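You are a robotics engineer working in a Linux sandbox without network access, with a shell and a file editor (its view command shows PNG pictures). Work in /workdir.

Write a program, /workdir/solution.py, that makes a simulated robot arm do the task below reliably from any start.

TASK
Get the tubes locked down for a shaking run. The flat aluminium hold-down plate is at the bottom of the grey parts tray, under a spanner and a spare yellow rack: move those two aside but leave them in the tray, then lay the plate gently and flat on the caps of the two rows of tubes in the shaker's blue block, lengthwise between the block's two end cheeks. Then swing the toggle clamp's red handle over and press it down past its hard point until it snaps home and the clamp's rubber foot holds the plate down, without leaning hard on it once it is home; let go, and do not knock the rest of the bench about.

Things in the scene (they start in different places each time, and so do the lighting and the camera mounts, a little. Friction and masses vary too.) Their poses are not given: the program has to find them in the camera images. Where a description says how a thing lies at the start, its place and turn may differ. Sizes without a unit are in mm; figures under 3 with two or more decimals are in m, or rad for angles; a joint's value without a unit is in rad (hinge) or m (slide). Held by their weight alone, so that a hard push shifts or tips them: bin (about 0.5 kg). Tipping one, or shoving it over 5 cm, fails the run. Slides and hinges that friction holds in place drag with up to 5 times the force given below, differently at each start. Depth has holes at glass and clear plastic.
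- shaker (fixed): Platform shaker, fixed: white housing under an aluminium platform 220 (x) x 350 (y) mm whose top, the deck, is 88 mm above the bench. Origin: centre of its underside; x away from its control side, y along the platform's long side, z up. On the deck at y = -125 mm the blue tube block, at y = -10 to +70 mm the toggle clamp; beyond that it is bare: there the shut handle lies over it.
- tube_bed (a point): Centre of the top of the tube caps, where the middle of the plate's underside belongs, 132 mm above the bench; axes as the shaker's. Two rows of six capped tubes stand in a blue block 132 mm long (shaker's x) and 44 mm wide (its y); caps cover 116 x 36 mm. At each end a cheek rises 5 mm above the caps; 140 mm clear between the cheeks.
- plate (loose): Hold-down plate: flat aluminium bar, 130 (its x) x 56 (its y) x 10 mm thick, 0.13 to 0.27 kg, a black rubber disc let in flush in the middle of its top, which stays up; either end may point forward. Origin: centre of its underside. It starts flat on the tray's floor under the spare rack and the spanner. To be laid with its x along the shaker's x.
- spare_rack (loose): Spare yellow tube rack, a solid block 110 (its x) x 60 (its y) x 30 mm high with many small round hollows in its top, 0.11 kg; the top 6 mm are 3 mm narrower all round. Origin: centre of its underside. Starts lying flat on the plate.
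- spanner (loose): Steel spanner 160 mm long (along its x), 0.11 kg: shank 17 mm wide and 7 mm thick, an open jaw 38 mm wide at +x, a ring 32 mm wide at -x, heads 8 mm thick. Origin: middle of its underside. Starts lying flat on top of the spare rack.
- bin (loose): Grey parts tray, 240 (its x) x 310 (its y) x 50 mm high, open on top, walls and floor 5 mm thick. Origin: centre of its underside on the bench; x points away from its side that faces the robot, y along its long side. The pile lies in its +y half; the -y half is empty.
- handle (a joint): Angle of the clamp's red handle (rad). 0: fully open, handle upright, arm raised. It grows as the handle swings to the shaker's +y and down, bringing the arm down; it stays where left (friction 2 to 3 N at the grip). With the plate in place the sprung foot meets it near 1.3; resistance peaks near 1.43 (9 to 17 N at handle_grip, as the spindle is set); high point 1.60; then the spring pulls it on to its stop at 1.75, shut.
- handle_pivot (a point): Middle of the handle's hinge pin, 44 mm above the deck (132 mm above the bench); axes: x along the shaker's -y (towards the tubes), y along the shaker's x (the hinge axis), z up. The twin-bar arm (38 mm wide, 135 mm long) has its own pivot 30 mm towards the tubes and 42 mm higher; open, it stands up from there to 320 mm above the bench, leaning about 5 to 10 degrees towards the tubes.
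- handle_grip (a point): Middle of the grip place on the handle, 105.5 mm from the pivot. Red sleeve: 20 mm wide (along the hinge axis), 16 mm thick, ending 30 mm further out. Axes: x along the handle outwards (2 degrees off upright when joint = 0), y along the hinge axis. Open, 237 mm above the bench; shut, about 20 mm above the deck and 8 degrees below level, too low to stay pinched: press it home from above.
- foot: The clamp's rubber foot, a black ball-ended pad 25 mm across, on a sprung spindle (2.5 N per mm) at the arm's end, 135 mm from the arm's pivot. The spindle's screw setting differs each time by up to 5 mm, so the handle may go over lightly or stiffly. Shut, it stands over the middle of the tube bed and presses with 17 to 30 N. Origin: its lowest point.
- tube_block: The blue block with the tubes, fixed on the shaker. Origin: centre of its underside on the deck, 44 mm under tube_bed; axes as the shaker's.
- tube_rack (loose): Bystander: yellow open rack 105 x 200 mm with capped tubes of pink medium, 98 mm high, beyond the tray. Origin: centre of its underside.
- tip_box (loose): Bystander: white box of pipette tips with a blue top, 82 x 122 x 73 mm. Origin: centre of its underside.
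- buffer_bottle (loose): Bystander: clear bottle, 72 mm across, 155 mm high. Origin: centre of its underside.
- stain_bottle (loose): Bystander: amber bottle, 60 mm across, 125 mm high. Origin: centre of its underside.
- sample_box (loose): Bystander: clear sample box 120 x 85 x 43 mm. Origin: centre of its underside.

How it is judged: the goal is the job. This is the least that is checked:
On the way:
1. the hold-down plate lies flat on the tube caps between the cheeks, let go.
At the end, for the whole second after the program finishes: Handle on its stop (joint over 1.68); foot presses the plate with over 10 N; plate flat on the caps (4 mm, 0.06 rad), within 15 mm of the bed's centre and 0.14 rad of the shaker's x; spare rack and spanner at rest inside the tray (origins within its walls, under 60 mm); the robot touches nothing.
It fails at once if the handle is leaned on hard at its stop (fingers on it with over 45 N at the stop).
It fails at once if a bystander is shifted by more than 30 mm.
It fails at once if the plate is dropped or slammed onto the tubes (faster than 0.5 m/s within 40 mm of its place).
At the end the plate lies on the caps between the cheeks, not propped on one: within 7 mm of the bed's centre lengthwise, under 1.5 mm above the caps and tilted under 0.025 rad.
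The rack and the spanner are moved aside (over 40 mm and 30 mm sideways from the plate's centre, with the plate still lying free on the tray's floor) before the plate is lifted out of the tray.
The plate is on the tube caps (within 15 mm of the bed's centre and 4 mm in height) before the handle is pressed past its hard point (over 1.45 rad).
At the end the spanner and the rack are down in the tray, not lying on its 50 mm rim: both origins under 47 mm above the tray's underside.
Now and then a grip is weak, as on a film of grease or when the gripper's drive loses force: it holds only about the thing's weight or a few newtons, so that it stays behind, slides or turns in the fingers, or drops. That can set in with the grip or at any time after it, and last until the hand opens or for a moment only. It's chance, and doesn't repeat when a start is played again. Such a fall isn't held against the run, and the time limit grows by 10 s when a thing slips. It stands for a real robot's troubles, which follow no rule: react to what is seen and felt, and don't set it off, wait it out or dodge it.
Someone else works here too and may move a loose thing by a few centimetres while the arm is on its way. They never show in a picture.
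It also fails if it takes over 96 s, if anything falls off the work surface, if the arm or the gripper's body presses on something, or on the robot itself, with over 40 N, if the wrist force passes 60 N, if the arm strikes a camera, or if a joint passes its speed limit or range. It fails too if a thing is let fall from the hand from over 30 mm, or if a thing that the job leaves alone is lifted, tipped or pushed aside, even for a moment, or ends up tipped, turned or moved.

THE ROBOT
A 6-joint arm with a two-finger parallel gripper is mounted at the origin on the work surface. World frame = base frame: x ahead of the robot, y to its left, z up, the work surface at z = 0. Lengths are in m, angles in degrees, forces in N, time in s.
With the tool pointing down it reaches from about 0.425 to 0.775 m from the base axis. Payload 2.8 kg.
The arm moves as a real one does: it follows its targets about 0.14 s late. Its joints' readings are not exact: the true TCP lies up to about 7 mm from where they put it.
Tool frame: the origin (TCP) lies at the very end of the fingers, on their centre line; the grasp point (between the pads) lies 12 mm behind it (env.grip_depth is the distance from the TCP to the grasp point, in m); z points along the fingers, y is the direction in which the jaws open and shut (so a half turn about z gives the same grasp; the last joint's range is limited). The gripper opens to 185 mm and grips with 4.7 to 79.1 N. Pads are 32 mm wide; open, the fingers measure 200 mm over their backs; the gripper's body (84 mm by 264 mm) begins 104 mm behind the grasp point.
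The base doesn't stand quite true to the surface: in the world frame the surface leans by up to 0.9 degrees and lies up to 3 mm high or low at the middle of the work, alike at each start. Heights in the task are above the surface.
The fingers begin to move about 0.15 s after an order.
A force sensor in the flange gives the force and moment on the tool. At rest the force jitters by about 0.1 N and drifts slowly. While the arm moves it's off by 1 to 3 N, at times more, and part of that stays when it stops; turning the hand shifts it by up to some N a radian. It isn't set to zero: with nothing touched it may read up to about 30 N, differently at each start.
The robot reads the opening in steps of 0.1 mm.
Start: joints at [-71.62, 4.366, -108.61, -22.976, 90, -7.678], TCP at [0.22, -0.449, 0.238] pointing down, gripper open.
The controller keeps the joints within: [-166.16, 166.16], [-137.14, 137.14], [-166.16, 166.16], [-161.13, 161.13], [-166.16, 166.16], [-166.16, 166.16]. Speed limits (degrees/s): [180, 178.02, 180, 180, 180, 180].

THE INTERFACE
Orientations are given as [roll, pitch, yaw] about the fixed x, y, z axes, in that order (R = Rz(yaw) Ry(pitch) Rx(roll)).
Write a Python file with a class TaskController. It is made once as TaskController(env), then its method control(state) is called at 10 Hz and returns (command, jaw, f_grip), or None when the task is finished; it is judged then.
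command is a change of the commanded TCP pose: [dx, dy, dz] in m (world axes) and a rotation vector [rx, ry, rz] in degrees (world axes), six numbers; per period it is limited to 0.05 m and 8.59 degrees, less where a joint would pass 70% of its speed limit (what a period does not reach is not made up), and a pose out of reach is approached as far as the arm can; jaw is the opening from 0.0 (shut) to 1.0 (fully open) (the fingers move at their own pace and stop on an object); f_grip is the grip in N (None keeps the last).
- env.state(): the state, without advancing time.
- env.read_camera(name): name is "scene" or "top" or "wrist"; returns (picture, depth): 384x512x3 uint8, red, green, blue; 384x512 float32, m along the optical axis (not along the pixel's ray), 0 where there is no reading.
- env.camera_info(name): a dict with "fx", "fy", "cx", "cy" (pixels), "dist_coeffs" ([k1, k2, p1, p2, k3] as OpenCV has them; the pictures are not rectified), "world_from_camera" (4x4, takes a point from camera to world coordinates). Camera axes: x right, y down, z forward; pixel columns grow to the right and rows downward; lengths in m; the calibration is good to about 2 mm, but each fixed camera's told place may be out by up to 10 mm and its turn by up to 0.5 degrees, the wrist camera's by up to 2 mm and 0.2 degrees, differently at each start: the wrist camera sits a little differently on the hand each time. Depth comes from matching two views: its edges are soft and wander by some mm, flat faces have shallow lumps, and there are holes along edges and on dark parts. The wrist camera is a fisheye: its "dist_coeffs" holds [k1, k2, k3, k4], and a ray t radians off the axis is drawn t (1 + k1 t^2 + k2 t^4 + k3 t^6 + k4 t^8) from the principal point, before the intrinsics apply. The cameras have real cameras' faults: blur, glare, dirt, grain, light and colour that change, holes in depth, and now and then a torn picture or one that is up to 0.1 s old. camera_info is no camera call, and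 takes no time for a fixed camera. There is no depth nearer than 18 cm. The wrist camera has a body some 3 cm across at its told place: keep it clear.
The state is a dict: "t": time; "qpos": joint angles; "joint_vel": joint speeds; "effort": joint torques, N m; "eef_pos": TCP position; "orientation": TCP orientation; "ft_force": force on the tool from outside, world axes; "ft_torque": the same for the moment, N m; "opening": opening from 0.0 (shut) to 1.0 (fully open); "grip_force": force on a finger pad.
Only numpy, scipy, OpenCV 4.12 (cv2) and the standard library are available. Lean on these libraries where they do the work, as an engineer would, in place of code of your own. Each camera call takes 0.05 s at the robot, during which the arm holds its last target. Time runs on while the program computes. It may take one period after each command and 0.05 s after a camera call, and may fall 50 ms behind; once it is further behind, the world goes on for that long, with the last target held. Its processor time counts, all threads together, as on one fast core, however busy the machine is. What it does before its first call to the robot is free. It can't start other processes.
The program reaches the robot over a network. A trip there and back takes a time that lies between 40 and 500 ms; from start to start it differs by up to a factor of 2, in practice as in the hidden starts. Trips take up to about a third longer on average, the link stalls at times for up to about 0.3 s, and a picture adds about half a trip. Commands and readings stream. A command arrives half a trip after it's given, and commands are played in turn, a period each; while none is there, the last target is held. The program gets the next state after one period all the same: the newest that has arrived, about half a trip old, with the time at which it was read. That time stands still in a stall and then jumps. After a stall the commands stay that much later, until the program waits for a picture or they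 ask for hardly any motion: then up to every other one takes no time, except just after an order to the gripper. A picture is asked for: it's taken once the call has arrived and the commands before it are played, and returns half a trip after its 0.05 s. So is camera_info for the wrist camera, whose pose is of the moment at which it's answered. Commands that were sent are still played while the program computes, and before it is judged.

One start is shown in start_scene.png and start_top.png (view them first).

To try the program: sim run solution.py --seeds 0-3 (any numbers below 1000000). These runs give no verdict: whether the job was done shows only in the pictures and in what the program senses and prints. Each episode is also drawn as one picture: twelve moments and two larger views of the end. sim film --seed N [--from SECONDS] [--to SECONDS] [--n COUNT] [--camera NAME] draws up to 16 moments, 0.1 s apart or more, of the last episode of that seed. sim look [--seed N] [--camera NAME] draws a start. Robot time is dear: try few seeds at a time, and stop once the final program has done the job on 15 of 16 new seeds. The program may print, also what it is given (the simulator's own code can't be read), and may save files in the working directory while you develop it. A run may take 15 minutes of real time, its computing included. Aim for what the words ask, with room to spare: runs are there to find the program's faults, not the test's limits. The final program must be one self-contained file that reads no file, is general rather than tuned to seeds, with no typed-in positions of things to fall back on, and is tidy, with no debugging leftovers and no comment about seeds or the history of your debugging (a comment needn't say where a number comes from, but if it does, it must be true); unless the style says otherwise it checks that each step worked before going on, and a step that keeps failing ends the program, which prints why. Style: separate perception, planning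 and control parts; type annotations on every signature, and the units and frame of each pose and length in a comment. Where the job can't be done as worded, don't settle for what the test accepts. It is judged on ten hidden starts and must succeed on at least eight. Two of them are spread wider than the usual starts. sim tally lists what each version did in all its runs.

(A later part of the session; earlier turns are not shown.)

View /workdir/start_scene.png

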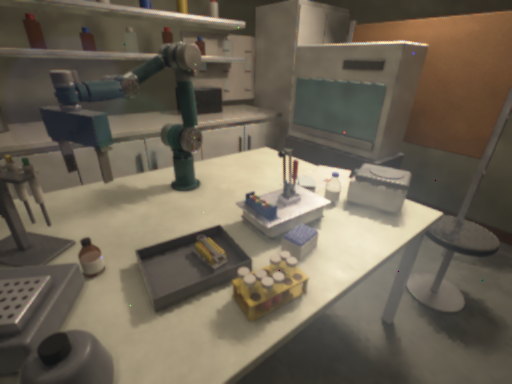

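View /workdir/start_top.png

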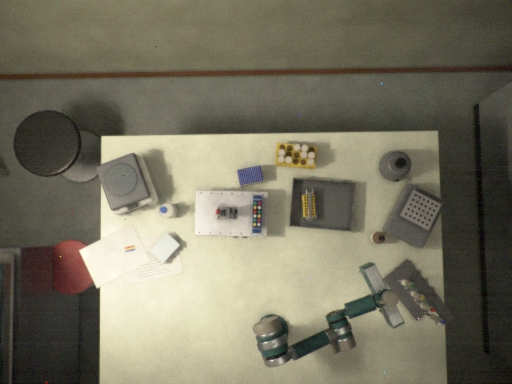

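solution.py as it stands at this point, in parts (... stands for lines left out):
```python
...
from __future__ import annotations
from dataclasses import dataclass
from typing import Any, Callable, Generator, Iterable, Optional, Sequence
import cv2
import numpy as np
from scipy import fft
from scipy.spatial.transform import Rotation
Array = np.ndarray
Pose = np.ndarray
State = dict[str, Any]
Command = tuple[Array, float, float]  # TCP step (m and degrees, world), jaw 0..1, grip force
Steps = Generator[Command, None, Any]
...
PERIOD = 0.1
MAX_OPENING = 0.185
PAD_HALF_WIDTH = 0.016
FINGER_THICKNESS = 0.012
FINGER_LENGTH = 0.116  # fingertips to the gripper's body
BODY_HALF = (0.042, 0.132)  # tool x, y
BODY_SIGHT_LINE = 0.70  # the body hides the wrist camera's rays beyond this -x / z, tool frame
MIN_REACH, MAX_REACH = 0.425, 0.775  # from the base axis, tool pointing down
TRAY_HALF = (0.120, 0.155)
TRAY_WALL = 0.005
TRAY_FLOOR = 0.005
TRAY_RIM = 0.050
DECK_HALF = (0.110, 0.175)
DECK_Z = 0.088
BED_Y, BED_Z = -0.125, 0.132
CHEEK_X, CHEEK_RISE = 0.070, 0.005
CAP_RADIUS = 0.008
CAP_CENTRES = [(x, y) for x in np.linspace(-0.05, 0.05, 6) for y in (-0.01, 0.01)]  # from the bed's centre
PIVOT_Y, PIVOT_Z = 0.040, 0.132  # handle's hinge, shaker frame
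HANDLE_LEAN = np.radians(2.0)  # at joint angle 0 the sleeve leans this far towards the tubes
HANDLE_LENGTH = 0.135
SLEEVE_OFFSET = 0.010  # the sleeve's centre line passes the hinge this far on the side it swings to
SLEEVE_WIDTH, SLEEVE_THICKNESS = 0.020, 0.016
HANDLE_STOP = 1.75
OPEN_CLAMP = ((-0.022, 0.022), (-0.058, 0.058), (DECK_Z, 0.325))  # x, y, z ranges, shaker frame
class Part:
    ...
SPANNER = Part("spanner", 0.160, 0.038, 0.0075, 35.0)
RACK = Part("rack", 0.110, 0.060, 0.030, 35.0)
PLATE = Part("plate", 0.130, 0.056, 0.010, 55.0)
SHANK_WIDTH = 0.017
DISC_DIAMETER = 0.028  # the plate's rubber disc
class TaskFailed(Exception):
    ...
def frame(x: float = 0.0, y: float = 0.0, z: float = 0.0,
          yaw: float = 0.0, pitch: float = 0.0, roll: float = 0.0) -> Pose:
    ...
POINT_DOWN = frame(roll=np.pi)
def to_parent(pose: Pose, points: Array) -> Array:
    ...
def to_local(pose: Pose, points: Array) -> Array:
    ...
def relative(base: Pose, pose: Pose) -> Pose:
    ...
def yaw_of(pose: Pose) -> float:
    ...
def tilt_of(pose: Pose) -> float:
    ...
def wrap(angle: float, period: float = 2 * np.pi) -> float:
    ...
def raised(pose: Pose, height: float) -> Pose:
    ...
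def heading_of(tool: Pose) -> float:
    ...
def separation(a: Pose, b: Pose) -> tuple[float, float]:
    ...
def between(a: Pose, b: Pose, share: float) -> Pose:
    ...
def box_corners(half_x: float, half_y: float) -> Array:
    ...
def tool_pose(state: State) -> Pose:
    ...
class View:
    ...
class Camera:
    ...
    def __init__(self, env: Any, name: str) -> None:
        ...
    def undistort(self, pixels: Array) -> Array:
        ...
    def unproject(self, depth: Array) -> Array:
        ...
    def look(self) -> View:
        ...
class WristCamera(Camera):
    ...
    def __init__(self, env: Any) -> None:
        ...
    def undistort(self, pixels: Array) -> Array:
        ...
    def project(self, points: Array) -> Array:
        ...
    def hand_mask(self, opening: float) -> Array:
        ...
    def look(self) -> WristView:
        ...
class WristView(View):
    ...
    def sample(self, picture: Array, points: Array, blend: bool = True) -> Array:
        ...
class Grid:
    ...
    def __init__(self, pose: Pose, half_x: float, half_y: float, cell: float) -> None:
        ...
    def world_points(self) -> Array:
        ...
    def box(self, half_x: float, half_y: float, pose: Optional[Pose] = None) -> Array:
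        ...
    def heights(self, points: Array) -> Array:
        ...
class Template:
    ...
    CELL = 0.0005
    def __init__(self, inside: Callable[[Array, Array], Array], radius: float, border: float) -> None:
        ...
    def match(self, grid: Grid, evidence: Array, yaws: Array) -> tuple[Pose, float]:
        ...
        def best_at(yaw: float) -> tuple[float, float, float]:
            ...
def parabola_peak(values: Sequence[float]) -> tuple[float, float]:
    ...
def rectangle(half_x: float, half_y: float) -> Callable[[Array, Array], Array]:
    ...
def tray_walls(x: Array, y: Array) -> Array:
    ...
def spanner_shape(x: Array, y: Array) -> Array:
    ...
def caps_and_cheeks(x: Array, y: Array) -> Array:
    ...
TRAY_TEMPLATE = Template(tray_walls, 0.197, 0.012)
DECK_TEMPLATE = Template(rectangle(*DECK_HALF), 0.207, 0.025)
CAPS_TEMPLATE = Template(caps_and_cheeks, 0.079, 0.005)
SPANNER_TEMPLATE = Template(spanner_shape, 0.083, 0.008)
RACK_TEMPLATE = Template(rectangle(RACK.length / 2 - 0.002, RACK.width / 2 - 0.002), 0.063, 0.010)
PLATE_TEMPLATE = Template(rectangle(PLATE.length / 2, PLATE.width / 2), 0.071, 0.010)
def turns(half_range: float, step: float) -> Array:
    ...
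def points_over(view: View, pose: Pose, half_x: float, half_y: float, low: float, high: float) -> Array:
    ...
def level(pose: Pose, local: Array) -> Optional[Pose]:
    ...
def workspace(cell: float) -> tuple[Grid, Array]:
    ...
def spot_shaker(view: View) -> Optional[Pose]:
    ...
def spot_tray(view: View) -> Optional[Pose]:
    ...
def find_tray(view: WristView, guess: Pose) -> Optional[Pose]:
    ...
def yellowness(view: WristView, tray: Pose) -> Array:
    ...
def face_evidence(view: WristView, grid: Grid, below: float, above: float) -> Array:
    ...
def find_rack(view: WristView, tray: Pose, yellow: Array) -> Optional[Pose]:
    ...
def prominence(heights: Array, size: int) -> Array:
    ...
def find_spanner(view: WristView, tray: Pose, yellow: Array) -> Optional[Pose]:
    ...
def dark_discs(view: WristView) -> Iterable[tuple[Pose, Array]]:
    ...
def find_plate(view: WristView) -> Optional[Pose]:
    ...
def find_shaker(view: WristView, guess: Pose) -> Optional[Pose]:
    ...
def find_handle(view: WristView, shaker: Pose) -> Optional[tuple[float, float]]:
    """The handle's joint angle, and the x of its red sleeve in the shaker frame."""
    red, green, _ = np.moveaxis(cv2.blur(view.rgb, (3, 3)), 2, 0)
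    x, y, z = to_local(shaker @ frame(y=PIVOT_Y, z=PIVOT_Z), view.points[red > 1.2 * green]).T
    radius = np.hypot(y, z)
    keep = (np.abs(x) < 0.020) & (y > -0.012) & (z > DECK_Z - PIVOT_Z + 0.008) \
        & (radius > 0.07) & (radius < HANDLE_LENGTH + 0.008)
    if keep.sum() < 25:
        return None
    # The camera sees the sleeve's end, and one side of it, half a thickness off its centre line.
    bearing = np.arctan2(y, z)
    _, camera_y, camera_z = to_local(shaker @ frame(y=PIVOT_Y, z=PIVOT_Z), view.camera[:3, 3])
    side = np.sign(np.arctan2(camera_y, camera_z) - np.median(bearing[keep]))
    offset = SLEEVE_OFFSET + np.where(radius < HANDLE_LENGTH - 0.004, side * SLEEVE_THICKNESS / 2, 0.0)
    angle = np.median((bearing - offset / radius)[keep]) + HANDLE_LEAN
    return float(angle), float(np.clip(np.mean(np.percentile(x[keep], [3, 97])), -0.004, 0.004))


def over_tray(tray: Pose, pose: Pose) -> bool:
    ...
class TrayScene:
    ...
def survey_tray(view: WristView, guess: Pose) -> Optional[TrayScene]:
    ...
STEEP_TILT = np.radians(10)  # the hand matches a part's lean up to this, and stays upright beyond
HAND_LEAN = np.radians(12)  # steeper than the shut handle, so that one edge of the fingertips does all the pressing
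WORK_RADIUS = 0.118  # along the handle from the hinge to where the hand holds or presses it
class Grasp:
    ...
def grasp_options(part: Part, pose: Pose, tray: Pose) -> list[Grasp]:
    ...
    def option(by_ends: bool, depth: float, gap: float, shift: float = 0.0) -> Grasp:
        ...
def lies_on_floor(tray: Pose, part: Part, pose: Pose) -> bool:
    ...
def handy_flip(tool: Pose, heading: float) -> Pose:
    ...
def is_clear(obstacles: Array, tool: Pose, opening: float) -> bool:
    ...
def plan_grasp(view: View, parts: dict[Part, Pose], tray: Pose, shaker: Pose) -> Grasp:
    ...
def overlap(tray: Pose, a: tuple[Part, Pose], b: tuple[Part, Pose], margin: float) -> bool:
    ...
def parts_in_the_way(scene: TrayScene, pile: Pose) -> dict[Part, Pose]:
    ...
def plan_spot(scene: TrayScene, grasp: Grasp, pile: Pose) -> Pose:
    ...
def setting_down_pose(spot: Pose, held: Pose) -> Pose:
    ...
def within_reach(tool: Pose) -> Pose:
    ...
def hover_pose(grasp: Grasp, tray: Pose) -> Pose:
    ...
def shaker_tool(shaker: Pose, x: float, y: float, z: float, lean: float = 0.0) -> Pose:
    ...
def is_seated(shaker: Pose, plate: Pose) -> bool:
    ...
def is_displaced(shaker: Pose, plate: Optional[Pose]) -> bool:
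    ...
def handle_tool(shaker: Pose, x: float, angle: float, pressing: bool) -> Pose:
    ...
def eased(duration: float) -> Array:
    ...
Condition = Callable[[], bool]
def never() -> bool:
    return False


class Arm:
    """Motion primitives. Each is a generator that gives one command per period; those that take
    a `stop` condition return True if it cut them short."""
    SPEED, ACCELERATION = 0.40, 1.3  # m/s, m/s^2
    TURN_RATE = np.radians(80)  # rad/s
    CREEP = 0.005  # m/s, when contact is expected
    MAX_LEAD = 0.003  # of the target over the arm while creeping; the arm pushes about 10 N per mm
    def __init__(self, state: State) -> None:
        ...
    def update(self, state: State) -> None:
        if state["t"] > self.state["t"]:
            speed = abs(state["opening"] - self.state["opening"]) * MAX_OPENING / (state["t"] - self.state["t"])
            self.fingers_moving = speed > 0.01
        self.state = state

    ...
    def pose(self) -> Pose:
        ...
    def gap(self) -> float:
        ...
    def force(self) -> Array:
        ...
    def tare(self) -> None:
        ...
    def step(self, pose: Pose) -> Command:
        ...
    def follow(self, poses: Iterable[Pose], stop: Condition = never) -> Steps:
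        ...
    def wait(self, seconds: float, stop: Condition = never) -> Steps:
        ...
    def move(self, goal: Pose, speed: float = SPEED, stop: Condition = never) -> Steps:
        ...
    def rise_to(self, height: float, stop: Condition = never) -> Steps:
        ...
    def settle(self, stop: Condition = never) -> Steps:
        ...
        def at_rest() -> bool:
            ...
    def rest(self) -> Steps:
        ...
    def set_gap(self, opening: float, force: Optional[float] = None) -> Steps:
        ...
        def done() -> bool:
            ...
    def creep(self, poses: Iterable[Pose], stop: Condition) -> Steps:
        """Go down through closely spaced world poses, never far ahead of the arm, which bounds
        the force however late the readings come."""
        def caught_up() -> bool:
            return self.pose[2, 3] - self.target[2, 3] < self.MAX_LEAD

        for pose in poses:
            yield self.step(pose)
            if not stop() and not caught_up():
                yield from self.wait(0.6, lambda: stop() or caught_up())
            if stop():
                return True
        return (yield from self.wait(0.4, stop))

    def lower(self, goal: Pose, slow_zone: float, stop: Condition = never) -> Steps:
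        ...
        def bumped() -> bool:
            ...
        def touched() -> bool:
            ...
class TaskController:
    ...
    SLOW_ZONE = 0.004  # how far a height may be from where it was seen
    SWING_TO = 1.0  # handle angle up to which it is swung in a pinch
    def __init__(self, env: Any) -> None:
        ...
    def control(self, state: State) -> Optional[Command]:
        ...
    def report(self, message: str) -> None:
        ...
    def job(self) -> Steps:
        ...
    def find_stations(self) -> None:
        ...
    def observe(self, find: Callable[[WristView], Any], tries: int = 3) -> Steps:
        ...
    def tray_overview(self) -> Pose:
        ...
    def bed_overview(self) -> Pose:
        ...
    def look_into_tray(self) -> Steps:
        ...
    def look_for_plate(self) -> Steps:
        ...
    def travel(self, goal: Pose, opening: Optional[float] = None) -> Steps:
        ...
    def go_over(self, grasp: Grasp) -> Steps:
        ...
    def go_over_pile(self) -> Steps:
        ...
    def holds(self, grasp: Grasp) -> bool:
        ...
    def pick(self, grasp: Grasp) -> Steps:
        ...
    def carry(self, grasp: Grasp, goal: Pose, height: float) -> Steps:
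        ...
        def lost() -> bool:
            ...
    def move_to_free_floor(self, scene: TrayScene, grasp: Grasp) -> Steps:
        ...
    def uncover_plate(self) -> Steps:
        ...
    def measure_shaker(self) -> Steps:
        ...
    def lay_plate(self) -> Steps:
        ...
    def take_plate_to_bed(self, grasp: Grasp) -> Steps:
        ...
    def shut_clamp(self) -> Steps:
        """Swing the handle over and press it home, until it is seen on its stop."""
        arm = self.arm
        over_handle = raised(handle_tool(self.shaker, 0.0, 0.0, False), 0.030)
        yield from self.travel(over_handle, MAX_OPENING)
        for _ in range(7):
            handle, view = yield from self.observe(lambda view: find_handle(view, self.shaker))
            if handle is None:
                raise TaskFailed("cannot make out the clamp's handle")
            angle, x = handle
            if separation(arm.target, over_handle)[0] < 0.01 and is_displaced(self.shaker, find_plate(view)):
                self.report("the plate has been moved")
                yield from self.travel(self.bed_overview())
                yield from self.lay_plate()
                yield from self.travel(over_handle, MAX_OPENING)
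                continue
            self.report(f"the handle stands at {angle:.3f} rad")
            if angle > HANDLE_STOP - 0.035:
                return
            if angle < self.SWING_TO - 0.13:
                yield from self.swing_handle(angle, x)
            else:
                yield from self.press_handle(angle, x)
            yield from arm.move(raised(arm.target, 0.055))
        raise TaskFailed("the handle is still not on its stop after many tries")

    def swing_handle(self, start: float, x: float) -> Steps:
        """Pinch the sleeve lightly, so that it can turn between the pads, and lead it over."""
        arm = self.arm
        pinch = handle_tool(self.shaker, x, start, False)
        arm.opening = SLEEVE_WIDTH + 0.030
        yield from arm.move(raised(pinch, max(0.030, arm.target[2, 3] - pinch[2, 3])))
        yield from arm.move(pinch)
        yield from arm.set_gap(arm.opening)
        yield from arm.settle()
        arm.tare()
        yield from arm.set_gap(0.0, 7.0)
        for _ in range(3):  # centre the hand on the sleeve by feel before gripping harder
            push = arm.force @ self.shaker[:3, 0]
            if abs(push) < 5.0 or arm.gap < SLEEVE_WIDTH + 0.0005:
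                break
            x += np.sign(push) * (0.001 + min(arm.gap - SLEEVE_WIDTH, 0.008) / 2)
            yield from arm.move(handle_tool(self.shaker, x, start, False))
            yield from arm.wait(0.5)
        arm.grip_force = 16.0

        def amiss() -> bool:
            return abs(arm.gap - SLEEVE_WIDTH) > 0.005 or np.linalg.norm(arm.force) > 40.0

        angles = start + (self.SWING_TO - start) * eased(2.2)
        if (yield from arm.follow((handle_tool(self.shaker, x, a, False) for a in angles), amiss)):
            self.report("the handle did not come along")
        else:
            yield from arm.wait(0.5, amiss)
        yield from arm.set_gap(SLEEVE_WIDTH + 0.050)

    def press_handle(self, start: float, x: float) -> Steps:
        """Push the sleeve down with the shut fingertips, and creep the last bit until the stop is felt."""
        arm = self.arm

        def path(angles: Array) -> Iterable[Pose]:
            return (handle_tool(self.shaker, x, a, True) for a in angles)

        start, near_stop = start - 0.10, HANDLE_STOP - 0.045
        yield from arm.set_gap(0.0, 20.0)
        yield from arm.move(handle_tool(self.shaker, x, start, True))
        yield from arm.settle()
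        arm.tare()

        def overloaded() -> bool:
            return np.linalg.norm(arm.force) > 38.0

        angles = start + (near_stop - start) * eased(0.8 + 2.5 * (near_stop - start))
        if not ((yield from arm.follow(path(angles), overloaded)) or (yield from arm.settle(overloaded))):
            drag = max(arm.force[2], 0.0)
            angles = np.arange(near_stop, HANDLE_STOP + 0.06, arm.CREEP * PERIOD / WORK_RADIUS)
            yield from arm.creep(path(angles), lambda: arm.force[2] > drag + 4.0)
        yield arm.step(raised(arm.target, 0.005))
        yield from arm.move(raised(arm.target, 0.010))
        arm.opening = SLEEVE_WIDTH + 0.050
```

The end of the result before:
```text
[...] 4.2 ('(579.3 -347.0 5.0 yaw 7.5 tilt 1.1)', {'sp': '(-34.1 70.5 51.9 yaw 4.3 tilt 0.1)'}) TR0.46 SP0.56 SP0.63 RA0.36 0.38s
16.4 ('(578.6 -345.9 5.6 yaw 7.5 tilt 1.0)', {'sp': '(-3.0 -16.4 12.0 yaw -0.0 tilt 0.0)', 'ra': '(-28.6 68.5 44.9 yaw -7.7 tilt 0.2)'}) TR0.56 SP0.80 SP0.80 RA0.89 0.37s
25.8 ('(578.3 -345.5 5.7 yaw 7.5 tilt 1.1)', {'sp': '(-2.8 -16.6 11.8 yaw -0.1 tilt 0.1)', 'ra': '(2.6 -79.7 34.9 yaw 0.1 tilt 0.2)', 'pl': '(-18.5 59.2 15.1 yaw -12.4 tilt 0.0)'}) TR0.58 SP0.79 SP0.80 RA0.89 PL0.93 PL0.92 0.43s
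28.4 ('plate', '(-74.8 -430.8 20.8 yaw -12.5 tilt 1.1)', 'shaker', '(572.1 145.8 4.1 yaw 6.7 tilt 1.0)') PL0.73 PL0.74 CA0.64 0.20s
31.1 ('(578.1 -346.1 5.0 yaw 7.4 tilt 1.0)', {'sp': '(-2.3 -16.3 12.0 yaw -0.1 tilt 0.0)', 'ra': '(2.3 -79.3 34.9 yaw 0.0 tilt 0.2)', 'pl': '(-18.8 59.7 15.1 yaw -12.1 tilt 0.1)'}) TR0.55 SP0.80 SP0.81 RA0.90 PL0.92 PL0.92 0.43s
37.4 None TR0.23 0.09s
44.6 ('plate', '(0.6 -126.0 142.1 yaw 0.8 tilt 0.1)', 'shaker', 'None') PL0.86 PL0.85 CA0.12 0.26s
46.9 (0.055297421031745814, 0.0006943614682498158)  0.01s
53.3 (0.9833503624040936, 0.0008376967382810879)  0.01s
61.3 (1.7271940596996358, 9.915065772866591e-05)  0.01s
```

```bash
cd /workdir; python3 - <<'E'
exec(open('dev/ed.py').read())
rep("""            speed = abs(state["opening"] - self.state["opening"]) * MAX_OPENING / (state["t"] - self.state["t"])
            self.fingers_moving = speed > 0.01
""","""            change = abs(state["opening"] - self.state["opening"]) * MAX_OPENING
            self.fingers_moving = change > min(0.0008, 0.01 * (state["t"] - self.state["t"]))
""")
rep("MAX_LEAD = 0.003  # of the target over the arm while creeping; the arm pushes about 10 N per mm","MAX_LEAD = 0.0023  # that the target may gain on the arm in a creep; the arm pushes about 10 N per mm")
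rep("""        def caught_up() -> bool:
            return self.pose[2, 3] - self.target[2, 3] < self.MAX_LEAD
""","""        limit = self.pose[2, 3] - self.target[2, 3] + self.MAX_LEAD

        def caught_up() -> bool:
            return self.pose[2, 3] - self.target[2, 3] < limit
""")
rep("yield from self.wait(0.6, lambda: stop() or caught_up())","yield from self.wait(0.4, lambda: stop() or caught_up())")
rep("or (yield from arm.settle(overloaded))):","or (yield from arm.wait(0.7, overloaded))):")
rep("""    red, green, _ = np.moveaxis(cv2.blur(view.rgb, (3, 3)), 2, 0)
    x, y, z = to_local(shaker @ frame(y=PIVOT_Y, z=PIVOT_Z), view.points[red > 1.2 * green]).T
""","""    deck = points_over(view, shaker @ frame(y=0.11, z=DECK_Z), 0.09, 0.05, -0.007, 0.007)
    hinge = shaker @ frame(y=PIVOT_Y, z=PIVOT_Z + (np.median(deck[:, 2]) if len(deck) > 100 else 0.0))
    red, green, _ = np.moveaxis(cv2.blur(view.rgb, (3, 3)), 2, 0)
    x, y, z = to_local(hinge, view.points[red > 1.2 * green]).T
""")
rep("to_local(shaker @ frame(y=PIVOT_Y, z=PIVOT_Z), view.camera[:3, 3])","to_local(hinge, view.camera[:3, 3])")
rep("""        for _ in range(7):
            handle, view""","""        for attempt in range(7):
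            handle, view""")
rep("self.swing_handle(angle, x)","self.swing_handle(angle, x, min(16.0 + 6.0 * attempt, 28.0))")
rep("def swing_handle(self, start: float, x: float) -> Steps:\n        \"\"\"Pinch the sleeve lightly, so that it can turn between the pads, and lead it over.\"\"\"",
 "def swing_handle(self, start: float, x: float, grip: float) -> Steps:\n        \"\"\"Pinch the sleeve (at angle `start`, and `x` in the shaker frame) lightly, so that it can\n        turn between the pads, and lead it over.\"\"\"")
rep("arm.grip_force = 16.0","arm.grip_force = grip")
save()
E
cat > dev/inj.py <<'E'
"""Dev wrapper: misplaces parts on their first delivery, to exercise the recovery paths."""
import sys; sys.path.insert(0,'/workdir/dev'); sys.path.insert(0,'/workdir')
import numpy as np, rec, solution as S
def make(faults):
    orig=S.TaskController.carry
    def carry(self,grasp,goal,height):
        q=faults.get(grasp.part.name)
        if q:
            goal=q.pop(0)(self,goal); height=max(height,goal[2,3]+0.012); print('   INJECT',grasp.part.name)
        return (yield from orig(self,grasp,goal,height))
    S.TaskController.carry=carry
    return rec.TaskController
def shift(dx=0,dy=0,dz=0,yaw=0):
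    return lambda c,g: S.frame(*(g[:3,3]+c.shaker[:3,:3]@[dx,dy,dz]))@S.frame(yaw=np.radians(yaw))@S.frame(*-g[:3,3])@g
def at_pile(dx,dy,z,yaw=0):
    def f(c,g):
        p=c.tray@S.frame(c.pile[0,3]+dx,c.pile[1,3]+dy,z); return S.frame(*p[:3,3],yaw=np.radians(yaw))@S.frame(*-g[:3,3])@g
    return f
def in_tray(x,y,z,yaw=0):
    return lambda c,g: c.tray@S.frame(x,y,z,yaw=np.radians(yaw-90))@S.POINT_DOWN
E
cat > dev/injA.py <<'E'
import sys; sys.path.insert(0,'/workdir/dev')
from inj import *
TaskController=make({'plate':[shift(dx=0.012,dz=0.005),shift(dy=-0.010,dz=0.004,yaw=14)]})
E
cat > dev/injB.py <<'E'
import sys; sys.path.insert(0,'/workdir/dev')
from inj import *
TaskController=make({'spanner':[at_pile(0,-0.033,0.046,12)],'rack':[at_pile(0,-0.035,0.025)]})
E
cat > dev/injC.py <<'E'
import sys; sys.path.insert(0,'/workdir/dev')
from inj import *
TaskController=make({'plate':[in_tray(0,0.140,0.055)]})
E
sim run dev/injA.py --seeds 13; sim run dev/injB.py --seeds 14; sim run dev/injC.py --seeds 9
```

```text
seed 13: stopped at 116.01 s: out of time (116.01 s, 0.51 s of it while the program computed)
  peaks (forces smoothed over 0.04 s; joint_speed as a share of its limit): {'wrist_N': 15.27, 'joint_speed': 0.45}
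  printed:
    record 6292
    [  4.6 s] moving the spanner aside
    [ 17.3 s] moving the rack aside
    [ 26.9 s] the plate lies free
    [ 32.1 s] taking the plate to the tubes
    [ 39.2 s] the plate does not sit well in the fingers
       INJECT plate
    [ 39.3 s] the plate slipped out of the fingers
    [ 42.4 s] taking the plate to the tubes
    [ 48.5 s] the fingers stopped at 0 mm, not on the plate
    [ 52.5 s] taking the plate to the tubes
       INJECT plate
    [ 60.1 s] the plate slipped out of the fingers
    [ 63.2 s] taking the plate to the tubes
    [ 69.2 s] the fingers stopped at 1 mm, not on the plate
    [ 73.3 s] taking the plate to the tubes
    [ 81.0 s] the plate slipped out of the fingers
    [ 86.3 s] taking the plate to the tubes
    [ 93.4 s] the plate does not sit well in the fingers
    [ 93.5 s] the plate slipped out of the fingers
    [ 96.5 s] taking the plate to the tubes
    [102.6 s] the fingers stopped at 0 mm, not on the plate
    [109.3 s] laying the plate out in the tray for a better grip
seed 13 drawn, picture: /workdir/pics/film_21_13.png
1 run
seed 14: ran (70.65 s, 0.73 s of it while the program computed)
  peaks (forces smoothed over 0.04 s; joint_speed as a share of its limit): {'wrist_N': 19.11, 'joint_speed': 0.44}
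  printed:
    record 1930
    [  4.5 s] moving the spanner aside
       INJECT spanner
    [ 15.4 s] moving the rack aside
       INJECT rack
    [ 25.7 s] moving the rack aside
    [ 34.5 s] the plate lies free
    [ 39.8 s] taking the plate to the tubes
    [ 52.3 s] the plate lies on the caps
    [ 54.7 s] the handle stands at 0.122 rad
    [ 61.5 s] the handle stands at 1.335 rad
    [ 69.1 s] the handle stands at 1.744 rad
    [ 69.1 s] done: the handle is on its stop
seed 14 drawn, picture: /workdir/pics/film_22_14.png
1 run
seed 9: ran (53.65 s, 0.44 s of it while the program computed)
  peaks (forces smoothed over 0.04 s; joint_speed as a share of its limit): {'wrist_N': 10.7, 'joint_speed': 0.59}
  printed:
    record 8897
    [  4.5 s] moving the spanner aside
    [ 16.9 s] moving the rack aside
    [ 26.4 s] the plate lies free
    [ 31.6 s] taking the plate to the tubes
       INJECT plate
    [ 52.1 s] giving up: the plate is not to be seen with its rubber disc up
seed 9 drawn, picture: /workdir/pics/film_23_9.png
1 run
```

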